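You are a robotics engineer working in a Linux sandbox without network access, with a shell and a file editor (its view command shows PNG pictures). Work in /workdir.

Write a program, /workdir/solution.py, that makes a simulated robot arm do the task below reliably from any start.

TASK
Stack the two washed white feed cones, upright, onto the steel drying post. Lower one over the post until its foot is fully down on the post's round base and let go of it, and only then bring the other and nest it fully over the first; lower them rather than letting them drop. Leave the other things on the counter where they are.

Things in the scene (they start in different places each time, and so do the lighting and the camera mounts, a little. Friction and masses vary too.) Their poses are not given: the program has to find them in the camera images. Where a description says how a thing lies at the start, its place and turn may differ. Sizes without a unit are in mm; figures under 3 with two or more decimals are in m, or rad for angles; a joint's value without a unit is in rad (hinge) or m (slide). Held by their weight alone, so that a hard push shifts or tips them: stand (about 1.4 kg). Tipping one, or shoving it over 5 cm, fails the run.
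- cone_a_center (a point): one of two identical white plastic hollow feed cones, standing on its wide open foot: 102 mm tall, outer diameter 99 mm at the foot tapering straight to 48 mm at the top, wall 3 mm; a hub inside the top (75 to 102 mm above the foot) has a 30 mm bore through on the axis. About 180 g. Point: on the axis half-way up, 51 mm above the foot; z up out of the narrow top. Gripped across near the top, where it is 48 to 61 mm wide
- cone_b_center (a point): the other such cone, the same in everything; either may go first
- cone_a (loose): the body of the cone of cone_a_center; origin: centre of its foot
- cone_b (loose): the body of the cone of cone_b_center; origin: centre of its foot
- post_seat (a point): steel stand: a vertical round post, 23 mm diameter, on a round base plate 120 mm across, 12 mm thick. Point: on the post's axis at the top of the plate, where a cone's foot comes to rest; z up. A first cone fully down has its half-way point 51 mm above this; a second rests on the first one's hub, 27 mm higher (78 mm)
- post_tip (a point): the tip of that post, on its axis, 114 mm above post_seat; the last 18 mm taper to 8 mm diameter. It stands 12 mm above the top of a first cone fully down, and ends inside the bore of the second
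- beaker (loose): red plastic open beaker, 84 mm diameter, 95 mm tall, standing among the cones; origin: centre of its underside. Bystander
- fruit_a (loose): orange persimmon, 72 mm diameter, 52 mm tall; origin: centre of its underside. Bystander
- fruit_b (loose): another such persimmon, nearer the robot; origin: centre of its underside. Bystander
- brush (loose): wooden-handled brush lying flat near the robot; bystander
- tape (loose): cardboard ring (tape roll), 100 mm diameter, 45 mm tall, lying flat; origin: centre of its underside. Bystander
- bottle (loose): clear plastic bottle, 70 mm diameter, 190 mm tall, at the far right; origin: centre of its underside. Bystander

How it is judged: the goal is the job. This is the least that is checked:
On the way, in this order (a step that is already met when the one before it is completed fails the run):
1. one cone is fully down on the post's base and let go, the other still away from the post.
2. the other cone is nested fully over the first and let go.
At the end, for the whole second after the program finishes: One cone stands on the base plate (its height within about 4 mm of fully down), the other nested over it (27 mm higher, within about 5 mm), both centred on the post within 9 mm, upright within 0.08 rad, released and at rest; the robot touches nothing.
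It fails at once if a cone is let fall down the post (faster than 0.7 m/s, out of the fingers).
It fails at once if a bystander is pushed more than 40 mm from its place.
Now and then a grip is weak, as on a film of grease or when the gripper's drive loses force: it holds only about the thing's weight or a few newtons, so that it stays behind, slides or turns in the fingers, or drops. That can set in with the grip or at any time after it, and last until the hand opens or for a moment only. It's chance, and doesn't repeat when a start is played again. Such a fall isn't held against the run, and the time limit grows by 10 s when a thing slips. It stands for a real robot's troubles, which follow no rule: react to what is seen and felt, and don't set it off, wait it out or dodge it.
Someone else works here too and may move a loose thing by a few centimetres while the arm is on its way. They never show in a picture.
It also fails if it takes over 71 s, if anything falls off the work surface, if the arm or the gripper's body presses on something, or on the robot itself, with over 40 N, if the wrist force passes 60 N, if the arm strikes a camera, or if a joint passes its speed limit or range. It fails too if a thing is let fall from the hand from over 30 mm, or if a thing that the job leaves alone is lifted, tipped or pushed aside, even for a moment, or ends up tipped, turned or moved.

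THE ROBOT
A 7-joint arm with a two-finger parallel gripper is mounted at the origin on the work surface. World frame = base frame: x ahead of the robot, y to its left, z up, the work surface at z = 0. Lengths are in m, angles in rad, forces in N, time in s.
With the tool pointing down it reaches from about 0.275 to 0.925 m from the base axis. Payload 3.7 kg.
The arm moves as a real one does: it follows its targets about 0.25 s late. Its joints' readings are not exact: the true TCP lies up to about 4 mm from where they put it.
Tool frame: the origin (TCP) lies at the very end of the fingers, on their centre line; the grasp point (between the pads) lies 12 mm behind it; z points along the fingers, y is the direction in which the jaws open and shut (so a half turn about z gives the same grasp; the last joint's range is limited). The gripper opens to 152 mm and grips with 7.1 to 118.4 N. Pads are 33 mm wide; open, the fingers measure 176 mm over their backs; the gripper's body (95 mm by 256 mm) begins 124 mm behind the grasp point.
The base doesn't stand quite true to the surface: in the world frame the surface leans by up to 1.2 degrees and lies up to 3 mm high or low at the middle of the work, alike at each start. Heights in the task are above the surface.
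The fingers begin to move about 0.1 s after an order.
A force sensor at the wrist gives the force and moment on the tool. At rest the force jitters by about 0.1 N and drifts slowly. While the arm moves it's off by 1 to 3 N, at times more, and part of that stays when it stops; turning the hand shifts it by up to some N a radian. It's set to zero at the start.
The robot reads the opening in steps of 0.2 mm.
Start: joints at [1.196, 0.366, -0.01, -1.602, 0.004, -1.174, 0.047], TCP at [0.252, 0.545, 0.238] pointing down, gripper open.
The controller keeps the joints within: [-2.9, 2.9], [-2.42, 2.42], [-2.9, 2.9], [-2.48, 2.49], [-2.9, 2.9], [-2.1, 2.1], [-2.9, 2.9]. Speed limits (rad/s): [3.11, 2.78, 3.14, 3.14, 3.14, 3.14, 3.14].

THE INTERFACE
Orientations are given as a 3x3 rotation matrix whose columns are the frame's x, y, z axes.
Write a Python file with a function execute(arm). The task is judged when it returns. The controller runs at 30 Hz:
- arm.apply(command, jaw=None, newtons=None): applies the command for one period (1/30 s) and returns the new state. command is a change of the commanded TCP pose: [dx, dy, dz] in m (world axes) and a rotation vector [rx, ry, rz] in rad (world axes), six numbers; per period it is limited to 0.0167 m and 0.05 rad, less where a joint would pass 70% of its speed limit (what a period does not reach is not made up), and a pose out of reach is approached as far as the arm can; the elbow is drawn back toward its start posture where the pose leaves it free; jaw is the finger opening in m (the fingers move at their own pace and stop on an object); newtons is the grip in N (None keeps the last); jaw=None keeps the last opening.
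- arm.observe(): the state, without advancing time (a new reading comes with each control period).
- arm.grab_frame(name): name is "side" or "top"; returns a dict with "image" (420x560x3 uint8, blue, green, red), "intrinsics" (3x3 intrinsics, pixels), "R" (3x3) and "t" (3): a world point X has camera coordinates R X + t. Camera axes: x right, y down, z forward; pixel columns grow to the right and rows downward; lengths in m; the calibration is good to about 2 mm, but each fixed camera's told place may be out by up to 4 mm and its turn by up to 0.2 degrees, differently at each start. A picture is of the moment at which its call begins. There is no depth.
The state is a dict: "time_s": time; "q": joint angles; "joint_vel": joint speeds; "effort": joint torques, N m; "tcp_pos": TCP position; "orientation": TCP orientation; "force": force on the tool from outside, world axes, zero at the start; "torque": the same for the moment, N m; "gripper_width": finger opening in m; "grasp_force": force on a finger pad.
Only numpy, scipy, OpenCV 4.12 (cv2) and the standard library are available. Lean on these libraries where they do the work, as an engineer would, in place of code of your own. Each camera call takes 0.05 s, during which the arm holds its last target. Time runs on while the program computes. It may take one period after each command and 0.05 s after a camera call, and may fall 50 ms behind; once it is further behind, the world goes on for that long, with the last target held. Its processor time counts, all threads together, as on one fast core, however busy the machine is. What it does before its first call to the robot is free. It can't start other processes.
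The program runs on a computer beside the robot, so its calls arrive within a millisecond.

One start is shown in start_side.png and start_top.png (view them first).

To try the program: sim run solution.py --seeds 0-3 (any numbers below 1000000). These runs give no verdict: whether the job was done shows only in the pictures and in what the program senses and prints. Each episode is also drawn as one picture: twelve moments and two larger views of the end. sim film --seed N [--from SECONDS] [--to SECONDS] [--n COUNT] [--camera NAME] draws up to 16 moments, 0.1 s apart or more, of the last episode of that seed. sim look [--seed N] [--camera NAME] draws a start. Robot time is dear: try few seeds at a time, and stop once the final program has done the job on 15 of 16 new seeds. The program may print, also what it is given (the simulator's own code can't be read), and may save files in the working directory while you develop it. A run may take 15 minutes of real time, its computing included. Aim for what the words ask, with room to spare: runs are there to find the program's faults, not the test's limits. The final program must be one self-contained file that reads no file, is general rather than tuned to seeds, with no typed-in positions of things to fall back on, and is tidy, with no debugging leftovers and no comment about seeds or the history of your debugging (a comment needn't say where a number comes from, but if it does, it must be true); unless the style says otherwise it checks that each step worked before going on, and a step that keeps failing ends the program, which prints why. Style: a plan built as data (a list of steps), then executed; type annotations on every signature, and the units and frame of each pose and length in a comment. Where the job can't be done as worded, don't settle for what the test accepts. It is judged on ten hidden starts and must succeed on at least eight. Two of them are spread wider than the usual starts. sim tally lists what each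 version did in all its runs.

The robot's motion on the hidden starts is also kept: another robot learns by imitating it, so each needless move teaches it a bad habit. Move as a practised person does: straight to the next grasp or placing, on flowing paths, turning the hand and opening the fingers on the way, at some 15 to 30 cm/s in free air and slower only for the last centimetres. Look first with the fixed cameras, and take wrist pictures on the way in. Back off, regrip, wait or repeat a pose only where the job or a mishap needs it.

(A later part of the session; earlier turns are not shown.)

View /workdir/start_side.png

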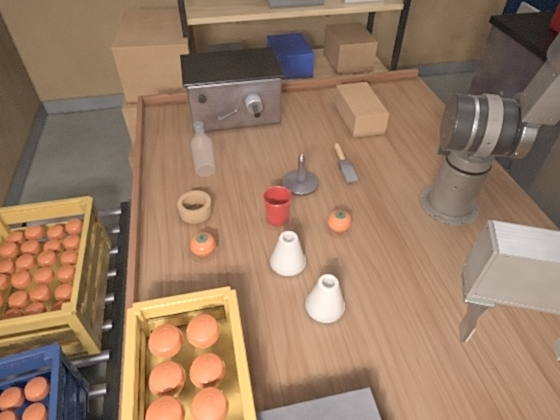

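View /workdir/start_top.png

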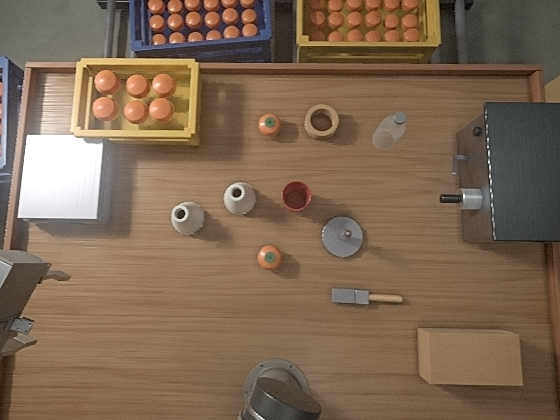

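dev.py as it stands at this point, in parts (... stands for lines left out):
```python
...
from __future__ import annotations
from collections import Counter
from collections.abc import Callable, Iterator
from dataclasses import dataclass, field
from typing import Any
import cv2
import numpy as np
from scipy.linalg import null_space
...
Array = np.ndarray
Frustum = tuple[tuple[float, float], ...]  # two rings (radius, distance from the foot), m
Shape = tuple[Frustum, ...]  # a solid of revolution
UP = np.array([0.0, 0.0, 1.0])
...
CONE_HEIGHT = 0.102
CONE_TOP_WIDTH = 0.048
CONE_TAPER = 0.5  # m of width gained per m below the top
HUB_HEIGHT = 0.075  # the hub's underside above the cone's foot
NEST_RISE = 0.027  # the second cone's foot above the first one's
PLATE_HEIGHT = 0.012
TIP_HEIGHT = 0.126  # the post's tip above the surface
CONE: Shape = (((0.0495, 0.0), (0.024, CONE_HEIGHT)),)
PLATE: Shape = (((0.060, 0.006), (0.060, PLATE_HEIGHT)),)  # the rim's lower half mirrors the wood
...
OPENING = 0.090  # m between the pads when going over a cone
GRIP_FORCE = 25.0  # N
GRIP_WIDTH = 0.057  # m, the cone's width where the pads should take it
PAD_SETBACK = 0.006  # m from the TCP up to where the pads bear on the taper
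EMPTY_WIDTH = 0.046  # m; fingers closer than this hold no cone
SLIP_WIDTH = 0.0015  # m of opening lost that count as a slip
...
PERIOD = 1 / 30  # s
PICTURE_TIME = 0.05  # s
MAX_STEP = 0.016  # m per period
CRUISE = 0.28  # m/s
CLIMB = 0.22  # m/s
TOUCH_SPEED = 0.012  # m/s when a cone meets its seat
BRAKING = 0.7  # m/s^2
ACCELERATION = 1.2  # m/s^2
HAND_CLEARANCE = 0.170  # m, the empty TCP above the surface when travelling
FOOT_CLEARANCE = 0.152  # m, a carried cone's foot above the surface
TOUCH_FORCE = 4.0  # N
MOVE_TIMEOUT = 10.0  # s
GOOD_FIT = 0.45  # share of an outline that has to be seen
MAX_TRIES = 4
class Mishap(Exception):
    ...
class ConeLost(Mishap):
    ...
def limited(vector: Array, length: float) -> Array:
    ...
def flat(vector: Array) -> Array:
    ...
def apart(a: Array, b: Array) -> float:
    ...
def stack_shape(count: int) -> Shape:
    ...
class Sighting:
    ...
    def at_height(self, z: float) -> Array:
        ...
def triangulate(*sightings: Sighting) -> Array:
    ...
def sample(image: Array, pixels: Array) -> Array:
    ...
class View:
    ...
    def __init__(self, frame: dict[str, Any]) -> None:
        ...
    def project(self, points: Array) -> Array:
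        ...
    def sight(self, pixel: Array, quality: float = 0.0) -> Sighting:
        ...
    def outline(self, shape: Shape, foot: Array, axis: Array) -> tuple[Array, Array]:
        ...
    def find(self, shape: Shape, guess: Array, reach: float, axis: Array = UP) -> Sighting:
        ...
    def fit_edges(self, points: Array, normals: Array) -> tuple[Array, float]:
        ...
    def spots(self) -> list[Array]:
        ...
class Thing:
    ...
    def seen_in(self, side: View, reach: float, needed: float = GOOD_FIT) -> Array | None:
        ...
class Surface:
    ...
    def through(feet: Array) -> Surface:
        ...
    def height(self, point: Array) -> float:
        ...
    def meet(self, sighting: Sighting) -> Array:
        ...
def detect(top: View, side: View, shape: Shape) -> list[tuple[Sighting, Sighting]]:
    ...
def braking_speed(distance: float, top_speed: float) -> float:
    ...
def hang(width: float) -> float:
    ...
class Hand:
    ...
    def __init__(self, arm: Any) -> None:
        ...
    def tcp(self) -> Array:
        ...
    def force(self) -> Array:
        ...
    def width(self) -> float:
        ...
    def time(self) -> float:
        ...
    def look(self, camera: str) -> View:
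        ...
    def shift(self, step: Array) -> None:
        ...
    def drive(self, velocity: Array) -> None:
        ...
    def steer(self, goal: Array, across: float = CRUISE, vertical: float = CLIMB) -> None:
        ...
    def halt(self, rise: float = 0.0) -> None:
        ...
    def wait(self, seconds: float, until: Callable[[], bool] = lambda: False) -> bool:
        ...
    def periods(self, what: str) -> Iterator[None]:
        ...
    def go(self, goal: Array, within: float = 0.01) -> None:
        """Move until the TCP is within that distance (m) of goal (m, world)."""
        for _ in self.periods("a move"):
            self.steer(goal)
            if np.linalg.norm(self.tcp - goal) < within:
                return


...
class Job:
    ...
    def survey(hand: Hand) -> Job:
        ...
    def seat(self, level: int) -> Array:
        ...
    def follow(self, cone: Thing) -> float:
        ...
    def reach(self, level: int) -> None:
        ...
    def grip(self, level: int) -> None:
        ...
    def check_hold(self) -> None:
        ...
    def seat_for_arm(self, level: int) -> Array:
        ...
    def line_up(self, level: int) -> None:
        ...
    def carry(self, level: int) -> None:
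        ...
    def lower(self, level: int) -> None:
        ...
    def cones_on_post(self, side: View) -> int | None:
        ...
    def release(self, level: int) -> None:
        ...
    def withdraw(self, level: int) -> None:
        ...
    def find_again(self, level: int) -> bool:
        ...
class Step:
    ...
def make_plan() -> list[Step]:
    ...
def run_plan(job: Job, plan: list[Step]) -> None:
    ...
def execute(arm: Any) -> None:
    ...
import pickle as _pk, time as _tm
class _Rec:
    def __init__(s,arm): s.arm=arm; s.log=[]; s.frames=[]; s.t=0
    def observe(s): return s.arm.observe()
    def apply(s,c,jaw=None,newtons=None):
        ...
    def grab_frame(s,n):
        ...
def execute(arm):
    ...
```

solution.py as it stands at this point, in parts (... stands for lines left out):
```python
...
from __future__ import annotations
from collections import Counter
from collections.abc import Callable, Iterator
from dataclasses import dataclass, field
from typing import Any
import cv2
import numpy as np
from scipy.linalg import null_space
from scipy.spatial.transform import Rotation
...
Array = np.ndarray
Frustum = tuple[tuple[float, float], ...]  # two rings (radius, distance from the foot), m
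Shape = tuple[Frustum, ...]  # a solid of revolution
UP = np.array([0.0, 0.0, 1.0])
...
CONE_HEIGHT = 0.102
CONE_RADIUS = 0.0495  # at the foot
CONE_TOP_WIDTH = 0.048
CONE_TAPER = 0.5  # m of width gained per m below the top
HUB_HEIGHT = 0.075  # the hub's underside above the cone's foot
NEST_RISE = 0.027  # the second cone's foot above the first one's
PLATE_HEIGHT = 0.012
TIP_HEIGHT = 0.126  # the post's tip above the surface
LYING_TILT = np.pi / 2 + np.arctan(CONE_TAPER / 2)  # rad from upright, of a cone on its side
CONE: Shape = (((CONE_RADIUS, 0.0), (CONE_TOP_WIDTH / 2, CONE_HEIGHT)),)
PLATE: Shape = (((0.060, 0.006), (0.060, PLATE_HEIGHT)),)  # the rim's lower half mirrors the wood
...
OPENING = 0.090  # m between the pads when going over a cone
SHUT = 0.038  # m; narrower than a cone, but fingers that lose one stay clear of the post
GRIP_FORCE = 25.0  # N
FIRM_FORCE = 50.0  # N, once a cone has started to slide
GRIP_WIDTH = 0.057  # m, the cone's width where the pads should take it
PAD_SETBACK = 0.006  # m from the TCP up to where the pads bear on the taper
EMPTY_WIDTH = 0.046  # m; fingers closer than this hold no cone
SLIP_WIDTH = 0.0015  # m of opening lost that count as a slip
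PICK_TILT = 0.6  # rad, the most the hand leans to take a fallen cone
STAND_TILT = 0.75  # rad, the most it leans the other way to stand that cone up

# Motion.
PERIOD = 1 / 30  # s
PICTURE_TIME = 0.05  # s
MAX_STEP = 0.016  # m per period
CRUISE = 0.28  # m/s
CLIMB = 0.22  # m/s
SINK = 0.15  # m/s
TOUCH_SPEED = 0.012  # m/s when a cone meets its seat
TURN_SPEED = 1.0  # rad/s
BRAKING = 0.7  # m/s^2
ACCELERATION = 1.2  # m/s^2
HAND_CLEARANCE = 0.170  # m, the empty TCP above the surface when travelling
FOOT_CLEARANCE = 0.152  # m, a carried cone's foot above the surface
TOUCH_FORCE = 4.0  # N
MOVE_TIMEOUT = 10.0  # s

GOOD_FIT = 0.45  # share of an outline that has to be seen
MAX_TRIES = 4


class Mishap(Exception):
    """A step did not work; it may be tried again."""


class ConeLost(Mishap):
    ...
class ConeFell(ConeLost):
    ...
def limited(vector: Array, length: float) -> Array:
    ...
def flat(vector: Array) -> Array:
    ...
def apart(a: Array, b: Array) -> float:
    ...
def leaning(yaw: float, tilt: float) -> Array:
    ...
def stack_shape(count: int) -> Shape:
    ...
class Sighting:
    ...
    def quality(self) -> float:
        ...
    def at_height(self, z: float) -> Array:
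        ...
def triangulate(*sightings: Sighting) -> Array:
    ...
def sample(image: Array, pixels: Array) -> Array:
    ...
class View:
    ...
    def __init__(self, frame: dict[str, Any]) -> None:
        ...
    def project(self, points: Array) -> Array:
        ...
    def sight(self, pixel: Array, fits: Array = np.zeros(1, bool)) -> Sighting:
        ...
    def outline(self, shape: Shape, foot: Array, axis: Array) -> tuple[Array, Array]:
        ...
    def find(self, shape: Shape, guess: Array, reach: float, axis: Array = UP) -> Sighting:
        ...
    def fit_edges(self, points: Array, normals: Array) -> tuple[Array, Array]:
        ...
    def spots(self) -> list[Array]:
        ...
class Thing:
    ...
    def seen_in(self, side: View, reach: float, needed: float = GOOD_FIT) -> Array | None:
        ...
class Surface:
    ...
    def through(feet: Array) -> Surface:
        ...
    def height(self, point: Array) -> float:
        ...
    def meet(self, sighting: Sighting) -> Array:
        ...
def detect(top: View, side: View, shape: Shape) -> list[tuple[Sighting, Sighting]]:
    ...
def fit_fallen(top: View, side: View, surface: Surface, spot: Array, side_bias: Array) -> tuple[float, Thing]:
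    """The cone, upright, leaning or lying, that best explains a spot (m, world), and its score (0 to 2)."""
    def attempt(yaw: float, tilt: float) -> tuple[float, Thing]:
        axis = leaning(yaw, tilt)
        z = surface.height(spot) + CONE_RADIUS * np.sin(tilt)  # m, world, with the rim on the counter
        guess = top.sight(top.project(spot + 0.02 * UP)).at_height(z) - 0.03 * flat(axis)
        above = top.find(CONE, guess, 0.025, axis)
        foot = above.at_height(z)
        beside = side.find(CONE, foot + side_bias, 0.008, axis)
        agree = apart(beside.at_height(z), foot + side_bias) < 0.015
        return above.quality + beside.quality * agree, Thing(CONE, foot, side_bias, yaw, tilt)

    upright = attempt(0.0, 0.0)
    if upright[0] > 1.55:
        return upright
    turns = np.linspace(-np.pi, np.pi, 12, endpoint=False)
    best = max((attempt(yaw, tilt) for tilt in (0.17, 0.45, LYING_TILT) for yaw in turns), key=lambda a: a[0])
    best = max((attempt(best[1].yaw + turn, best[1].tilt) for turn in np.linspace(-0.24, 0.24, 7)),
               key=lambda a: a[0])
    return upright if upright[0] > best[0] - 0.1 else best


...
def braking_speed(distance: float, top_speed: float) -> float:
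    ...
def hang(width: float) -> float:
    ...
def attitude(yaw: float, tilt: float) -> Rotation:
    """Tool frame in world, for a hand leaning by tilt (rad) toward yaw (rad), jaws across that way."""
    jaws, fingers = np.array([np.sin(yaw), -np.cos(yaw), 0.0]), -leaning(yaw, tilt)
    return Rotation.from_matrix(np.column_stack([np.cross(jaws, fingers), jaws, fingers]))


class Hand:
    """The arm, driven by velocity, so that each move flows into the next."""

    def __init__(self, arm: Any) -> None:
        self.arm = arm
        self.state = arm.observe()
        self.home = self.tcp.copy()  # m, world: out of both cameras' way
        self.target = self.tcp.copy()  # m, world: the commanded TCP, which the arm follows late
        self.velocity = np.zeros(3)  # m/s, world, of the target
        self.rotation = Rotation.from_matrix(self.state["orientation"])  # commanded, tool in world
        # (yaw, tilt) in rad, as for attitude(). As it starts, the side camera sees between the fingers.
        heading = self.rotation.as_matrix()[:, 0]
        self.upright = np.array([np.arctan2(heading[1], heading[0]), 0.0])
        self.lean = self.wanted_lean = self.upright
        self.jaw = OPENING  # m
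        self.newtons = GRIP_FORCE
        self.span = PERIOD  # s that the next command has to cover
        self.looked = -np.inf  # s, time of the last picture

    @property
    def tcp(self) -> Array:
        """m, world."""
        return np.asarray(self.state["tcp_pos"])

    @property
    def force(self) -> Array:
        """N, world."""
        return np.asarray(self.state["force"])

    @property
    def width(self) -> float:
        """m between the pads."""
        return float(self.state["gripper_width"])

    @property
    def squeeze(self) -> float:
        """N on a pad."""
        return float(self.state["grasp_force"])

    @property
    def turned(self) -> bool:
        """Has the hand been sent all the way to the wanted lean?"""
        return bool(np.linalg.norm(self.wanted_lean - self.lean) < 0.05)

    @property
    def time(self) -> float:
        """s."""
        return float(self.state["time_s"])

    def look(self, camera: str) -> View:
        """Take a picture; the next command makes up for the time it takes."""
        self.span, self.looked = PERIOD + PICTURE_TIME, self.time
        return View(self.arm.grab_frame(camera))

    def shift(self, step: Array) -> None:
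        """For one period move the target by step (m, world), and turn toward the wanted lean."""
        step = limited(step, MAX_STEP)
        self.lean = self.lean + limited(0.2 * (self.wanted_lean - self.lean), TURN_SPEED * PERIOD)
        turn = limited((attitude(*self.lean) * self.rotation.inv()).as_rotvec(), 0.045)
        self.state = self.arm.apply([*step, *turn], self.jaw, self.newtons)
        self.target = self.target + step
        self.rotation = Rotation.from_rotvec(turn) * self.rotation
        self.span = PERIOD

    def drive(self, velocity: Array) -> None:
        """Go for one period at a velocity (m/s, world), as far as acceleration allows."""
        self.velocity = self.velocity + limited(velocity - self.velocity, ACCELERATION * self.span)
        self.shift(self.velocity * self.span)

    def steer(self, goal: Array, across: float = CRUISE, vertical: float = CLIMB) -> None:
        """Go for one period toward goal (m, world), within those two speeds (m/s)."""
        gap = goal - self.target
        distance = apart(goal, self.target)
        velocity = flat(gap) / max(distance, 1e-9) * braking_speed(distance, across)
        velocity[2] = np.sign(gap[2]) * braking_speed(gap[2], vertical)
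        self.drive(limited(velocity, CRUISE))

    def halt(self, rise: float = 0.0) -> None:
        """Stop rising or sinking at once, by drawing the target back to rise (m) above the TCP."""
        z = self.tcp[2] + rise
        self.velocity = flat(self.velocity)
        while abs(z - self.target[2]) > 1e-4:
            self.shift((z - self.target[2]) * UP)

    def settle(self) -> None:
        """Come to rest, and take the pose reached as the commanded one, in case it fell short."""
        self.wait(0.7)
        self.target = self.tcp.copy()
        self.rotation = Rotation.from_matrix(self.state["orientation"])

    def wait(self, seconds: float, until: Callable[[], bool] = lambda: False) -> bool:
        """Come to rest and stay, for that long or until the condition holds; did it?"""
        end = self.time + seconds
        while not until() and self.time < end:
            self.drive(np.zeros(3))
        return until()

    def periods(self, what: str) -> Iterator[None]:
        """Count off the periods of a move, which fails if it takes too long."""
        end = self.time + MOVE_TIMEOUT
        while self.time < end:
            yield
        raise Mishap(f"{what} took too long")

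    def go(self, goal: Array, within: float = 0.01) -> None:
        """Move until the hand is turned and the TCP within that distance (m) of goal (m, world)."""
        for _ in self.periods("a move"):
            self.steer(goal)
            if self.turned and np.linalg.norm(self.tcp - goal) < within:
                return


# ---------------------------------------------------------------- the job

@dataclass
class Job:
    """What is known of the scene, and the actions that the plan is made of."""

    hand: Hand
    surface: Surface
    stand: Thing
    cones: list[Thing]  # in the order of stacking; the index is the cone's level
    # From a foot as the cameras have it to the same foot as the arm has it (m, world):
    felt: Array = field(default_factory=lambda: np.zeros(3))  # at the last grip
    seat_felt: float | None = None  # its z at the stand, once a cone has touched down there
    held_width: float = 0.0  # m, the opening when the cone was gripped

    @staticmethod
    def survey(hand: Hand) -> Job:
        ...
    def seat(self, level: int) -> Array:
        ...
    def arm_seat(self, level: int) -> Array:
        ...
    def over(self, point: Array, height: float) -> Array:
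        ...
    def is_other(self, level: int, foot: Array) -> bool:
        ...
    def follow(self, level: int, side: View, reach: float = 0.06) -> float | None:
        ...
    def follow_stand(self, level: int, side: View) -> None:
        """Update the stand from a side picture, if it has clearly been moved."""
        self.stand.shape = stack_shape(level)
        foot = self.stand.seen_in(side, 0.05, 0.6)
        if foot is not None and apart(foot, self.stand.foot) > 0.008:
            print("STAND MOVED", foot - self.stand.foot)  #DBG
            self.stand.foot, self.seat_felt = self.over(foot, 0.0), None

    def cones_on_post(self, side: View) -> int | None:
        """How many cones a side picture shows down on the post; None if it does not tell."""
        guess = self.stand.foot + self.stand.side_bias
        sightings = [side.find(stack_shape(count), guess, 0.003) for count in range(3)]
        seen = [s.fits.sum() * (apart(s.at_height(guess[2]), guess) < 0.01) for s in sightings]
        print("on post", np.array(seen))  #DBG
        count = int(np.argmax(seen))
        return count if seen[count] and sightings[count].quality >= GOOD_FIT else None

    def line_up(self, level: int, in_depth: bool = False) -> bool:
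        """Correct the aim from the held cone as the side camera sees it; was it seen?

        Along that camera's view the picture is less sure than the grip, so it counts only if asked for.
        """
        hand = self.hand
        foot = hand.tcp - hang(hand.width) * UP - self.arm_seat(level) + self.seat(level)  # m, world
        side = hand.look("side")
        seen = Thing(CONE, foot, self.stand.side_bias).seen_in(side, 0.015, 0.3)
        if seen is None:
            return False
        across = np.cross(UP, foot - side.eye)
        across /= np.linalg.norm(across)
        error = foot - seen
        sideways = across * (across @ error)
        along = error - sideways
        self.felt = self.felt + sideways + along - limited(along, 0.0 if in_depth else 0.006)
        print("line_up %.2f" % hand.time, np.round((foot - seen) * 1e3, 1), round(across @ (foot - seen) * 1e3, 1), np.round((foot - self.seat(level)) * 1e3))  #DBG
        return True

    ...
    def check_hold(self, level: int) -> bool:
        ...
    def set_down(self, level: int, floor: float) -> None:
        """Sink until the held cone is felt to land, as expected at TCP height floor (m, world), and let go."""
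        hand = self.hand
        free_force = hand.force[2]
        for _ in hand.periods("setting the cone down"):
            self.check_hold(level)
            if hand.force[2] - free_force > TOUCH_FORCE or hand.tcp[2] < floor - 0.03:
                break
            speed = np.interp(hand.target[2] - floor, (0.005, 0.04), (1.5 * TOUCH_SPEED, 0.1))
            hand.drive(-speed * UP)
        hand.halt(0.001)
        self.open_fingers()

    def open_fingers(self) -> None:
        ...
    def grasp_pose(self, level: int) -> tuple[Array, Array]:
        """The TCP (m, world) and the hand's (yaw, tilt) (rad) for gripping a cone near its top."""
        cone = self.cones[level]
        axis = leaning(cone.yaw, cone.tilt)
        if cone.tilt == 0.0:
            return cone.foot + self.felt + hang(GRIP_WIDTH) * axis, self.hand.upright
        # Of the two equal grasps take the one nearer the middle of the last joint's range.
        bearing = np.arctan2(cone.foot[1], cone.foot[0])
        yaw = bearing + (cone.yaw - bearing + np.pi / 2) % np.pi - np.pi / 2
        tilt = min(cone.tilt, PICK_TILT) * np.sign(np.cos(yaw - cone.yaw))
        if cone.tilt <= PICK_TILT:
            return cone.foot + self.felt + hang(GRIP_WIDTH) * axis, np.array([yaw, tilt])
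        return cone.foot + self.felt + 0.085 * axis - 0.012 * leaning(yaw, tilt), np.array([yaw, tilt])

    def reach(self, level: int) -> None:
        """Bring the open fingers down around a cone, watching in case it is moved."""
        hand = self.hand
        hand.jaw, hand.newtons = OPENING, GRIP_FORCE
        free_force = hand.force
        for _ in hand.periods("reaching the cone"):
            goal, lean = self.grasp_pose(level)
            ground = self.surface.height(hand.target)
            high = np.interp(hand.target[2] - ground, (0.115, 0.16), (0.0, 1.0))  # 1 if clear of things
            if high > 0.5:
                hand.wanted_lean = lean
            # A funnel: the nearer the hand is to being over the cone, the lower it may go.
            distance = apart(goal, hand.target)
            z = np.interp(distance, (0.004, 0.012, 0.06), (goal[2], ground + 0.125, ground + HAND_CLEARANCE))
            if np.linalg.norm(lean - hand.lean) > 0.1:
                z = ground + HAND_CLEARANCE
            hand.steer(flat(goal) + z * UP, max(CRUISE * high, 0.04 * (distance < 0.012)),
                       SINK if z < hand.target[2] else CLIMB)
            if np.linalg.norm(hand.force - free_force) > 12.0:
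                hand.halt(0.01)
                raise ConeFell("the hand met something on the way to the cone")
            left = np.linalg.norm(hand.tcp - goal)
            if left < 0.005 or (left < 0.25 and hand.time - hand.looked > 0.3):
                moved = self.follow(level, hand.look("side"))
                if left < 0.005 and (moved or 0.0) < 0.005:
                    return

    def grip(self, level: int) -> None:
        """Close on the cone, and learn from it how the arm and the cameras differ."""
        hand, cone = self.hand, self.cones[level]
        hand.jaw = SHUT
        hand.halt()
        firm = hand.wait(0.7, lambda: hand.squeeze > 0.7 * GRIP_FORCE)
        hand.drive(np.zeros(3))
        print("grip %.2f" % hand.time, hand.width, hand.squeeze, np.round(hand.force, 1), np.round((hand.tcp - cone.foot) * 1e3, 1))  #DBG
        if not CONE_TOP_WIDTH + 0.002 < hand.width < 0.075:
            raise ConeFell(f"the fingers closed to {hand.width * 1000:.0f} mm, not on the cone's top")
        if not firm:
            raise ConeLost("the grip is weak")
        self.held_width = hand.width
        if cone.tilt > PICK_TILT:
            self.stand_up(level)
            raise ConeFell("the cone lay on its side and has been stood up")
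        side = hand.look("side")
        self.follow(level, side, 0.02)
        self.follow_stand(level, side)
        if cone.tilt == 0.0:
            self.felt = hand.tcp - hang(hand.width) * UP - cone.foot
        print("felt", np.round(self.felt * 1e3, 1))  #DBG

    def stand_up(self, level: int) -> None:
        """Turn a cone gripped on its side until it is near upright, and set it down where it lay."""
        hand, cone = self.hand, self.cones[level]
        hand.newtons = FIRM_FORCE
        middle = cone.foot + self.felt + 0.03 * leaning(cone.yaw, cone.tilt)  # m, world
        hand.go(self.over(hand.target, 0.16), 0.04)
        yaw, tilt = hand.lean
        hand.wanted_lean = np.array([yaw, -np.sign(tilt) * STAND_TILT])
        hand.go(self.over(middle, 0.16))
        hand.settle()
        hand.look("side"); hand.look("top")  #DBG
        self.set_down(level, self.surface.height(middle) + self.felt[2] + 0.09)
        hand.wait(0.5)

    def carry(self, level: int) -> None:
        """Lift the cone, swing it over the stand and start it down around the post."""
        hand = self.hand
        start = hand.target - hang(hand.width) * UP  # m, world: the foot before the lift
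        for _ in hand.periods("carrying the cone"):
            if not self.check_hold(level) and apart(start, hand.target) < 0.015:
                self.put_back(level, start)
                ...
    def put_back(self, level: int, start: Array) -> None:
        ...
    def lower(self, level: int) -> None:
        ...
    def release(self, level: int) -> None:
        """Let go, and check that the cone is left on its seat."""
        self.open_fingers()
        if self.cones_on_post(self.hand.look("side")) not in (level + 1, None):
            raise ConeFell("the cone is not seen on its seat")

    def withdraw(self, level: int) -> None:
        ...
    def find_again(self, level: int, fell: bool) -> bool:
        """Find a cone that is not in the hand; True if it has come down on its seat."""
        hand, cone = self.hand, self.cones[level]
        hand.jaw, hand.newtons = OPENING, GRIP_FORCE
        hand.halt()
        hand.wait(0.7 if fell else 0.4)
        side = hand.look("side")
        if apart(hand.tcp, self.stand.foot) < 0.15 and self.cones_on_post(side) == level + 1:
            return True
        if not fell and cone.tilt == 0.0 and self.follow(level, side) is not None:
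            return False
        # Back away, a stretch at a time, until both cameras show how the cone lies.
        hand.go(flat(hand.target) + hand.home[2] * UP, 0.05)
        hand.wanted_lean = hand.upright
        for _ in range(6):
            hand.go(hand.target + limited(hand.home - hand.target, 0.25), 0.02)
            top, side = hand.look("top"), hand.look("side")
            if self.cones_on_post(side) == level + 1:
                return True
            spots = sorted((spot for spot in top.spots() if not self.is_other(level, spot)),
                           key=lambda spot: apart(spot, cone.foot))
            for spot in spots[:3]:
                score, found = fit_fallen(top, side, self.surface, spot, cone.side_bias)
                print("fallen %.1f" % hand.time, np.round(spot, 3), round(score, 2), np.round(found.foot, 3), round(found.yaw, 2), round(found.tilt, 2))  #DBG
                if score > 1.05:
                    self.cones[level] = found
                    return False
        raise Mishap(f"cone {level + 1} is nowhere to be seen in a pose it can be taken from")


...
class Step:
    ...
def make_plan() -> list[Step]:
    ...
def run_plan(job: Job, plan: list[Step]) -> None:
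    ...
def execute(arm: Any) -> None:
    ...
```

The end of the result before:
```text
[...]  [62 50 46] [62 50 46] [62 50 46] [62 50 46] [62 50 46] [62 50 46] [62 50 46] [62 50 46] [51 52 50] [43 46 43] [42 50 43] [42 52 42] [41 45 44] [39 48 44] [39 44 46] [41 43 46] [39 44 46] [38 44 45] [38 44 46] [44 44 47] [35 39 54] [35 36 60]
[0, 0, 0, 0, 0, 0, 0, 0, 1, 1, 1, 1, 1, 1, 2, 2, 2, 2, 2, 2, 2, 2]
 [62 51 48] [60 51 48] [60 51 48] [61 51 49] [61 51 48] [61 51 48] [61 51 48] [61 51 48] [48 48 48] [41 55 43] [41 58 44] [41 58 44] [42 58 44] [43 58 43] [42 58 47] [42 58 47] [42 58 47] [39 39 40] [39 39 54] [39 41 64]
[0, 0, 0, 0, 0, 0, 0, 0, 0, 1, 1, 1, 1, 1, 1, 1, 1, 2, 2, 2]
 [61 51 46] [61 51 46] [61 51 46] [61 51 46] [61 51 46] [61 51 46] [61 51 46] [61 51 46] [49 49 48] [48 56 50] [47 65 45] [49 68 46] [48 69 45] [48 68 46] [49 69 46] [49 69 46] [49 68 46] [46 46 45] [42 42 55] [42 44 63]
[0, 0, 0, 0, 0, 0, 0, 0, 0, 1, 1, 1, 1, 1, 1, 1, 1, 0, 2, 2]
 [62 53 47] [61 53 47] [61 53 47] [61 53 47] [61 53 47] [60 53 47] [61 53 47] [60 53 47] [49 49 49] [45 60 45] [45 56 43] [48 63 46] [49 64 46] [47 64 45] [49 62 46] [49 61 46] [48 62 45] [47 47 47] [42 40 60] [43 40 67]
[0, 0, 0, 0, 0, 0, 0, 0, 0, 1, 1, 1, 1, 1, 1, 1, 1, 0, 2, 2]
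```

```bash
cd /workdir; cat > ed.py <<'E'
class Ed:
    def __init__(s,f='solution.py'): s.f=f; s.s=open(f).read()
    def rep(s,a,b):
        assert s.s.count(a)==1,(s.s.count(a),a)
        s.s=s.s.replace(a,b)
    def between(s,a,b,new):
        i=s.s.index(a); j=s.s.index(b,i); s.s=s.s[:i]+new+s.s[j:]
    def save(s): open(s.f,'w').write(s.s)
E
python3 - <<'E'
from ed import Ed
e=Ed()
e.between("    def cones_on_post","    def line_up",'''    def seen_seated(self, level: int, side: View) -> int:
        """How many more outline points speak for that level's cone being on the post than against."""
        guess = self.stand.foot + self.stand.side_bias
        without, with_it = (side.find(stack_shape(count), guess, 0.003) for count in (level, level + 1))
        print("on post", with_it.fits.sum(), without.fits.sum())  #DBG
        return int(with_it.fits.sum()) - int(without.fits.sum())

''')
e.rep('''self.cones_on_post(self.hand.look("side")) not in (level + 1, None):''','''self.seen_seated(level, self.hand.look("side")) <= -CLEAR_LEAD:''')
e.rep("self.cones_on_post(side) == level + 1:\n            return True\n        if not fell","self.seen_seated(level, side) >= CLEAR_LEAD:\n            return True\n        if not fell")
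e.rep("self.cones_on_post(side) == level + 1:","self.seen_seated(level, side) >= CLEAR_LEAD:")
e.rep("        raise Mishap(f\"cone {level + 1} is nowhere","        if self.seen_seated(level, side) > 0:\n            return True\n        raise Mishap(f\"cone {level + 1} is nowhere")
e.rep("MAX_TRIES = 4","CLEAR_LEAD = 6  # outline points by which one reading of a picture has to beat the other\nMAX_TRIES = 4")
e.save()
E
cat > topple.py <<'E'

# ---- test harness: lay the first cone on its side at a free spot ----
_carry=Job.carry; _done=[]
def carry(self,level):
    if _done: return _carry(self,level)
    _done.append(1); h=self.hand
    h.newtons=60
    h.go(self.over(h.target,0.24),0.03)
    h.wanted_lean=np.array([h.upright[0]+YAW,TILT])
    h.go(self.over(np.array(SPOT),0.2)); h.settle()
    h.look('side');h.look('top')
    self.set_down(level,0.09); h.wait(1.0)
    self.cones[level].foot=np.array(SPOT)
    raise ConeFell("toppled for the test")
Job.carry=carry
E
(cat solution.py; echo "YAW=0.0;TILT=-1.0;SPOT=[0.40,0.33,0]"; cat topple.py rec.py) > dev.py; sim run dev.py --seeds 1
```

```text
seed 1: ran (23.67 s)
  peaks (forces smoothed over 0.04 s; joint_speed as a share of its limit): {'wrist_N': 4.86, 'joint_speed': 0.69}
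  printed:
      q 0.77   q 0.73   q 0.69   q 0.72   q 0.72   q 0.64 grip 2.90 0.054662 24.385277655674145 [-0.1  0.3  0.7] [-0.2  1.8 80.4]
      q 0.61 follow 2.90 [-7.8  4.1  0. ] [-0.  2. 80.] 
      q 0.91 felt [ 7.6 -2.3 -2.2]
    10.6 s, cone 1, carry: toppled for the test
    Giving up: a move took too long.
    /workdir/data/run_1799218044646709450.pkl
seed 1 drawn, picture: /workdir/pics/film_28_1.png
1 run
```

View /workdir/pics/film_28_1.png

```bash
cd /workdir; cat > dq.py <<'E'
import pickle,sys,glob,numpy as np
np.set_printoptions(precision=2,suppress=True,linewidth=220,floatmode='fixed')
log,fr=pickle.load(open(sorted(glob.glob('data/run*'))[int(sys.argv[1])],'rb'))
a,b,k=float(sys.argv[2]),float(sys.argv[3]),int(sys.argv[4])
cmd=log[0][3]['tcp_pos'].copy()
for i,(c,j,n,s) in enumerate(log):
    cmd=cmd+c[:3]
    if a<=s['time_s']<=b and i%k==0: print('%.2f'%s['time_s'],(s['tcp_pos']*1e3).astype(int),((cmd-s['tcp_pos'])*1e3).astype(int),s['q'],s['orientation'][:,2],'F',s['force'],'w %.1f g %.0f'%(s['gripper_width']*1e3,s['grasp_force']))
E
python3 dq.py -1 3 15 10
```

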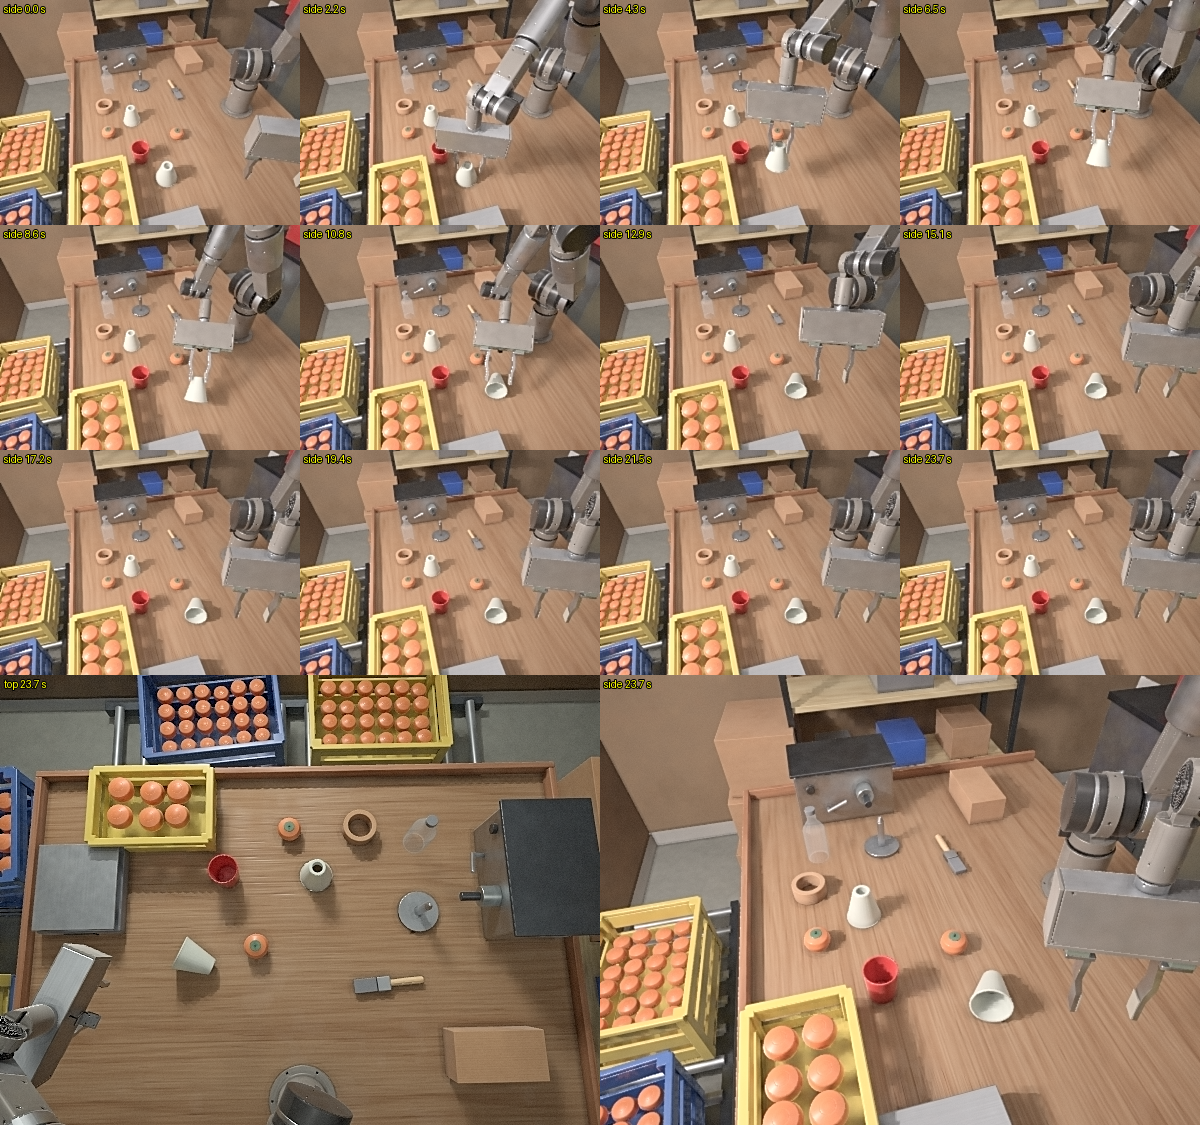

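```text
3.15 [538 342  88] [ 4  1 40] [ 0.64  0.58 -0.04 -1.65  0.03 -0.92 -0.55] [-0.01 -0.00 -1.00] F [ 0.39  0.16 -4.04] w 53.9 g 58
3.48 [541 343 148] [ 1  0 53] [ 0.64  0.51 -0.03 -1.60  0.02 -1.04 -0.54] [-0.00 -0.00 -1.00] F [ 0.47  0.18 -2.54] w 53.9 g 58
3.82 [541 344 212] [ 1  0 29] [ 0.63  0.46 -0.02 -1.52  0.01 -1.16 -0.54] [-0.00 -0.00 -1.00] F [ 0.73 -0.03 -1.65] w 53.9 g 58
4.15 [537 346 236] [-40  -6 -15] [ 0.60  0.38 -0.02 -1.59  0.07 -1.09 -0.59] [ 0.04  0.09 -0.99] F [ 2.42  0.33 -0.18] w 53.9 g 58
4.48 [468 346 218] [-45 -14 -12] [ 0.51  0.18 -0.02 -1.96  0.40 -0.74 -0.94] [ 0.14  0.37 -0.92] F [-0.88  0.14 -1.88] w 53.9 g 58
4.82 [416 342 207] [-15 -11  -3] [ 0.36  0.08 -0.02 -2.21  0.97 -0.61 -1.59] [ 0.22  0.58 -0.79] F [-1.88  0.79 -2.24] w 53.9 g 58
5.15 [409 334 208] [-9 -4 -3] [ 0.23  0.11 -0.08 -2.33  1.36 -0.70 -2.11] [ 0.29  0.68 -0.68] F [-0.22 -0.56 -2.27] w 53.9 g 58
5.48 [412 333 209] [-11  -3  -5] [ 0.20  0.13 -0.10 -2.36  1.46 -0.74 -2.26] [ 0.32  0.70 -0.64] F [-0.04  0.24 -2.13] w 53.9 g 58
5.82 [410 331 205] [-10  -1   0] [ 0.20  0.14 -0.12 -2.37  1.49 -0.76 -2.28] [ 0.32  0.70 -0.64] F [-0.19 -0.13 -2.57] w 53.9 g 58
6.15 [411 329 204] [-11   0   0] [ 0.20  0.15 -0.12 -2.37  1.49 -0.76 -2.29] [ 0.32  0.70 -0.63] F [-0.09  0.01 -2.36] w 53.9 g 58
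6.48 [410 331 204] [-10  -1   0] [ 0.21  0.15 -0.13 -2.37  1.49 -0.76 -2.29] [ 0.32  0.70 -0.63] F [-0.04 -0.04 -2.45] w 53.9 g 58
6.82 [409 331 204] [-9 -1  0] [ 0.22  0.15 -0.13 -2.37  1.49 -0.76 -2.29] [ 0.32  0.70 -0.63] F [ 0.03 -0.06 -2.51] w 53.9 g 58
7.15 [409 331 203] [-9 -1  0] [ 0.22  0.15 -0.13 -2.37  1.49 -0.76 -2.29] [ 0.32  0.70 -0.64] F [ 0.16 -0.09 -2.23] w 53.9 g 58
7.58 [410 336 206] [-10  -6 -23] [ 0.22  0.16 -0.14 -2.38  1.52 -0.79 -2.34] [ 0.32  0.72 -0.62] F [0.71 1.11 0.38] w 53.9 g 58
7.92 [407 337 179] [ -7  -7 -29] [ 0.18  0.28 -0.18 -2.43  1.66 -0.88 -2.58] [ 0.32  0.74 -0.59] F [-0.72 -0.55 -1.93] w 53.9 g 58
8.25 [411 333 147] [-11  -3 -29] [ 0.19  0.40 -0.22 -2.45  1.76 -0.95 -2.75] [ 0.33  0.74 -0.58] F [-0.50 -0.36 -2.50] w 53.9 g 58
8.58 [411 333 120] [-11  -3 -19] [ 0.24  0.51 -0.31 -2.46  1.82 -1.03 -2.86] [ 0.33  0.74 -0.58] F [ 0.23  0.33 -2.77] w 53.9 g 58
8.92 [405 332 104] [ -5  -2 -10] [ 0.34  0.60 -0.44 -2.45  1.86 -1.14 -2.89] [ 0.33  0.74 -0.58] F [-0.59  0.04 -2.70] w 53.9 g 58
9.25 [407 332  97] [ -7  -2 -10] [ 0.41  0.66 -0.53 -2.44  1.87 -1.21 -2.89] [ 0.33  0.74 -0.58] F [ 0.36  0.08 -2.19] w 53.9 g 58
9.58 [409 331  96] [-9 -1  1] [ 0.46  0.69 -0.60 -2.43  1.88 -1.25 -2.87] [ 0.34  0.74 -0.59] F [-0.13 -0.04  0.10] w 68.6 g 0
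9.92 [408 332 102] [-8 -2 -4] [ 0.48  0.68 -0.61 -2.42  1.87 -1.25 -2.86] [ 0.33  0.74 -0.58] F [-0.24 -0.26 -0.41] w 90.0 g 0
10.25 [408 332 103] [-8 -2 -5] [ 0.48  0.68 -0.61 -2.42  1.87 -1.25 -2.85] [ 0.33  0.74 -0.58] F [ 0.00 -0.31 -0.44] w 90.0 g 0
10.58 [408 332 103] [-8 -2  0] [ 0.48  0.68 -0.61 -2.42  1.87 -1.25 -2.85] [ 0.33  0.74 -0.58] F [ 0.16 -0.30 -0.48] w 90.0 g 0
10.92 [408 333 110] [-8 -3 -6] [ 0.49  0.66 -0.62 -2.42  1.86 -1.25 -2.84] [ 0.33  0.74 -0.58] F [ 0.14 -0.07 -0.28] w 90.0 g 0
11.25 [408 332 110] [-8 -2 -5] [ 0.49  0.66 -0.62 -2.42  1.85 -1.24 -2.83] [ 0.33  0.74 -0.58] F [ 0.07 -0.06 -0.33] w 90.0 g 0
11.63 [407 332 127] [-7 -2 39] [ 0.52  0.59 -0.64 -2.41  1.81 -1.20 -2.75] [ 0.33  0.74 -0.59] F [-0.73 -0.43 -1.33] w 90.0 g 0
11.97 [407 334 192] [-7 -4 33] [ 0.63  0.39 -0.70 -2.35  1.68 -1.07 -2.50] [ 0.33  0.74 -0.58] F [ 0.68 -1.09  0.23] w 90.0 g 0
12.30 [392 339 224] [-30  41  13] [ 0.86  0.21 -0.73 -2.25  1.43 -0.83 -2.08] [ 0.28  0.69 -0.67] F [ 0.82 -0.81  0.62] w 90.0 g 0
12.63 [362 370 228] [-55  85   8] [ 1.25  0.13 -0.76 -2.14  1.00 -0.60 -1.39] [ 0.21  0.57 -0.79] F [-0.22 -0.82 -0.76] w 90.0 g 0
12.97 [327 435 238] [-64  78   0] [ 1.57  0.26 -0.84 -1.94  0.60 -0.73 -0.75] [ 0.12  0.40 -0.91] F [-0.71  2.24  0.92] w 90.0 g 0
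13.30 [303 473 240] [-51  56  -3] [ 1.62  0.37 -0.79 -1.77  0.44 -0.92 -0.47] [ 0.07  0.23 -0.97] F [0.55 1.42 0.32] w 90.0 g 0
13.63 [289 485 238] [-37  45   0] [ 1.60  0.38 -0.71 -1.73  0.38 -0.96 -0.39] [ 0.05  0.18 -0.98] F [-0.19 -0.09 -0.09] w 90.0 g 0
13.97 [289 486 232] [-38  44   4] [ 1.55  0.37 -0.64 -1.73  0.33 -0.97 -0.35] [ 0.05  0.16 -0.99] F [-0.15  0.19 -0.49] w 90.0 g 0
14.30 [288 485 235] [-37  44   2] [ 1.51  0.35 -0.58 -1.74  0.30 -0.96 -0.32] [ 0.05  0.17 -0.98] F [ 0.15 -0.05 -0.04] w 90.0 g 0
14.63 [288 485 234] [-37  45   2] [ 1.48  0.33 -0.53 -1.75  0.27 -0.95 -0.29] [ 0.05  0.17 -0.98] F [ 0.19 -0.34 -0.21] w 90.0 g 0
14.97 [288 485 234] [-37  45   3] [ 1.44  0.31 -0.48 -1.76  0.24 -0.95 -0.27] [ 0.05  0.17 -0.98] F [ 0.03  0.08 -0.19] w 90.0 g 0
```

```bash
cd /workdir; python3 - <<'E'
from ed import Ed
e=Ed()
e.rep("PICK_TILT = 0.6 ","PICK_TILT = 0.35 ")
e.rep("STAND_TILT = 0.75  # rad, the most it leans","STAND_TILT = 0.95  # rad, how far it leans")
e.rep("(0.17, 0.45, LYING_TILT)","(PICK_TILT / 2, PICK_TILT, LYING_TILT)")
e.rep("TURN_SPEED = 1.0","TURN_SPEED = 0.9")
e.between("    def settle(self","    def wait(","")
e.rep('''

# ---------------------------------------------------------------- the job
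''','''
    def park(self, goal: Array) -> None:
        """Come to rest at goal (m, world) and the wanted lean, making up what the joints fell short by."""
        for _ in range(3):
            for _ in self.periods("a move"):
                self.steer(goal)
                if self.turned and np.linalg.norm(self.target - goal) < 0.001:
                    break
            self.wait(0.6)
            self.target, self.rotation = self.tcp.copy(), Rotation.from_matrix(self.state["orientation"])
            askew = (attitude(*self.wanted_lean) * self.rotation.inv()).magnitude()
            if np.linalg.norm(self.tcp - goal) < 0.006 and askew < 0.06:
                return
        raise Mishap("a pose is out of reach")


# ---------------------------------------------------------------- the job
''')
e.rep('''"""Move until the hand is turned and the TCP within that distance''','''"""Move until the TCP is within that distance''')
e.rep("if self.turned and np.linalg.norm(self.tcp - goal) < within:","if np.linalg.norm(self.tcp - goal) < within:")
e.rep('''when the cone was gripped
''','''when the cone was gripped
    free_place: Array | None = None  # m, world: where the cone in hand stood upright
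''')
e.between("        free_force = hand.force\n        for _ in hand.periods(\"reaching","            hand.steer(flat(goal) + z",'''        if self.cones[level].tilt:
            goal, hand.wanted_lean = self.grasp_pose(level)
            hand.park(self.over(goal, HAND_CLEARANCE))
        free_force = hand.force
        for _ in hand.periods("reaching the cone"):
            goal, _ = self.grasp_pose(level)
            ground = self.surface.height(hand.target)
            high = np.interp(hand.target[2] - ground, (0.115, 0.16), (0.0, 1.0))  # 1 if clear of things
            # A funnel: the nearer the hand is to being over the cone, the lower it may go.
            distance = apart(goal, hand.target)
            z = np.interp(distance, (0.004, 0.012, 0.06), (goal[2], ground + 0.125, ground + HAND_CLEARANCE))
''')
e.rep('''        if cone.tilt == 0.0:
            self.felt = hand.tcp - hang(hand.width) * UP - cone.foot
''','''        if cone.tilt == 0.0:
            self.felt = hand.tcp - hang(hand.width) * UP - cone.foot
            if self.free_place is None:
                self.free_place = cone.foot
''')
e.between("    def stand_up","    def carry",'''    def stand_up(self, level: int) -> None:
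        """Turn a cone gripped on its side until it is near upright, and set it down where it first stood."""
        hand, cone = self.hand, self.cones[level]
        place = cone.foot if self.free_place is None else self.free_place  # m, world
        hand.newtons = FIRM_FORCE
        hand.go(self.over(hand.target, 0.25), 0.05)
        # Lean sideways, where the wrist has room, and toward the middle of the counter.
        bearing, sense = np.arctan2(place[1], place[0]), -np.sign(hand.lean[1])
        yaw = bearing - np.copysign(np.pi / 2, bearing) * sense
        hand.wanted_lean = np.array([yaw, sense * STAND_TILT])
        hand.park(self.over(place + flat(self.felt) + CONE_RADIUS * leaning(yaw, sense * np.pi / 2), 0.25))
        hand.look("side"); hand.look("top")  #DBG
        self.set_down(level, place[2] + self.felt[2] + 0.092)
        cone.foot = place

''')
e.rep('''            raise ConeFell("the cone is not seen on its seat")
''','''            raise ConeFell("the cone is not seen on its seat")
''')
e.rep("    free_place: Array | None = None  # m, world: where the cone in hand stood upright\n","    free_places: dict[int, Array] = field(default_factory=dict)  # m, world: where each cone was first gripped\n")
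e.rep('''            if self.free_place is None:
                self.free_place = cone.foot
''','''            self.free_places.setdefault(level, cone.foot)
''')
e.rep("cone.foot if self.free_place is None else self.free_place","self.free_places.get(level, self.over(cone.foot, 0.0))")
e.rep("            hand.go(hand.target + limited(hand.home - hand.target, 0.25), 0.02)","            hand.park(hand.target + limited(hand.home - hand.target, 0.25))")
e.rep("        if not fell and cone.tilt == 0.0 and self.follow(level, side) is not None:","        if not fell and not hand.lean[1] and self.follow(level, side) is not None:")
e.s=e.s.replace("not hand.lean[1] and","cone.tilt == 0.0 and")
e.save()
E
sed -i 's/h.go(self.over(np.array(SPOT),0.2)); h.settle()/h.park(self.over(np.array(SPOT),0.24))/' topple.py
(cat solution.py; echo "YAW=1.1;TILT=-1.0;SPOT=[0.42,0.33,0]"; cat topple.py rec.py) > dev.py; sim run dev.py --seeds 1
```

```text
seed 1: stopped at 71.00 s: out of time (71.0 s, 0.18 s of it while the program computed)
  peaks (forces smoothed over 0.04 s; joint_speed as a share of its limit): {'wrist_N': 12.65, 'joint_speed': 0.68}
  printed:
      q 0.77   q 0.73   q 0.69   q 0.72   q 0.72   q 0.64 grip 2.90 0.054662 24.385277655674145 [-0.1  0.3  0.7] [-0.2  1.8 80.4]
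      q 0.61 follow 2.90 [-7.8  4.1  0. ] [-0.  2. 80.] 
      q 0.91 felt [ 7.6 -2.3 -2.2]
    9.5 s, cone 1, carry: toppled for the test
    on post 46 58
    fallen 14.1 [0.428 0.332 0.   ] 1.86 [0.407 0.352 0.053] -0.97 1.82
      q 0.89   q 0.89   q 0.83   q 0.81   q 0.67   q 0.69 grip 18.23 0.06115500000000001 24.69918178468788 [0.  0.1 1.1] [ 53.4 -68.2 -32.2]
    25.5 s, cone 1, grip: the cone lay on its side and has been stood up
    on post 46 55
    fallen 30.0 [0.611 0.34  0.   ] 1.81 [0.631 0.311 0.054] 2.54 1.82
      q 0.73   q 0.73   q 0.69   q 0.61   q 0.64   q 0.62 grip 34.60 0.059494000000000005 24.14115652005421 [-1.6  0.1  3.3] [-56.5  43.9 -33.2]
    39.6 s, cone 1, grip: the cone lay on its side and has been stood up
    on post 47 58
    fallen 44.1 [0.582 0.3   0.   ] 1.94 [0.591 0.269 0.053] 2.17 1.82
      q 0.67   q 0.66   q 0.42 follow 47.98 None [-34.  61.  62.] 
      q 0.47   q 0.56   q 0.59 grip 49.15 0.0604 24.117463148140814 [-2.4 -0.1  4.3] [-34.7  60.6 -33.5]
    56.2 s, cone 1, grip: the cone lay on its side and has been stood up
    on post 47 58
    fallen 61.0 [0.603 0.282 0.   ] 1.81 [0.614 0.25  0.053] 2.17 1.82
      q 0.47   q 0.47   q 0.39 follow 64.83 None [-35.  62.  62.] 
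      q 0.27 follow 65.15 None [-35.  62.  15.] 
      q 0.36 follow 65.47 None [-36.  62. -23.] 
      q 0.39 follow 65.58 None [-36.  62. -30.] 
    grip 65.97 0.060249000000000004 24.047292342293076 [-2.6  0.   5.8] [-35.3  61.6 -33.4]
seed 1 drawn, picture: /workdir/pics/film_29_1.png
1 run
```

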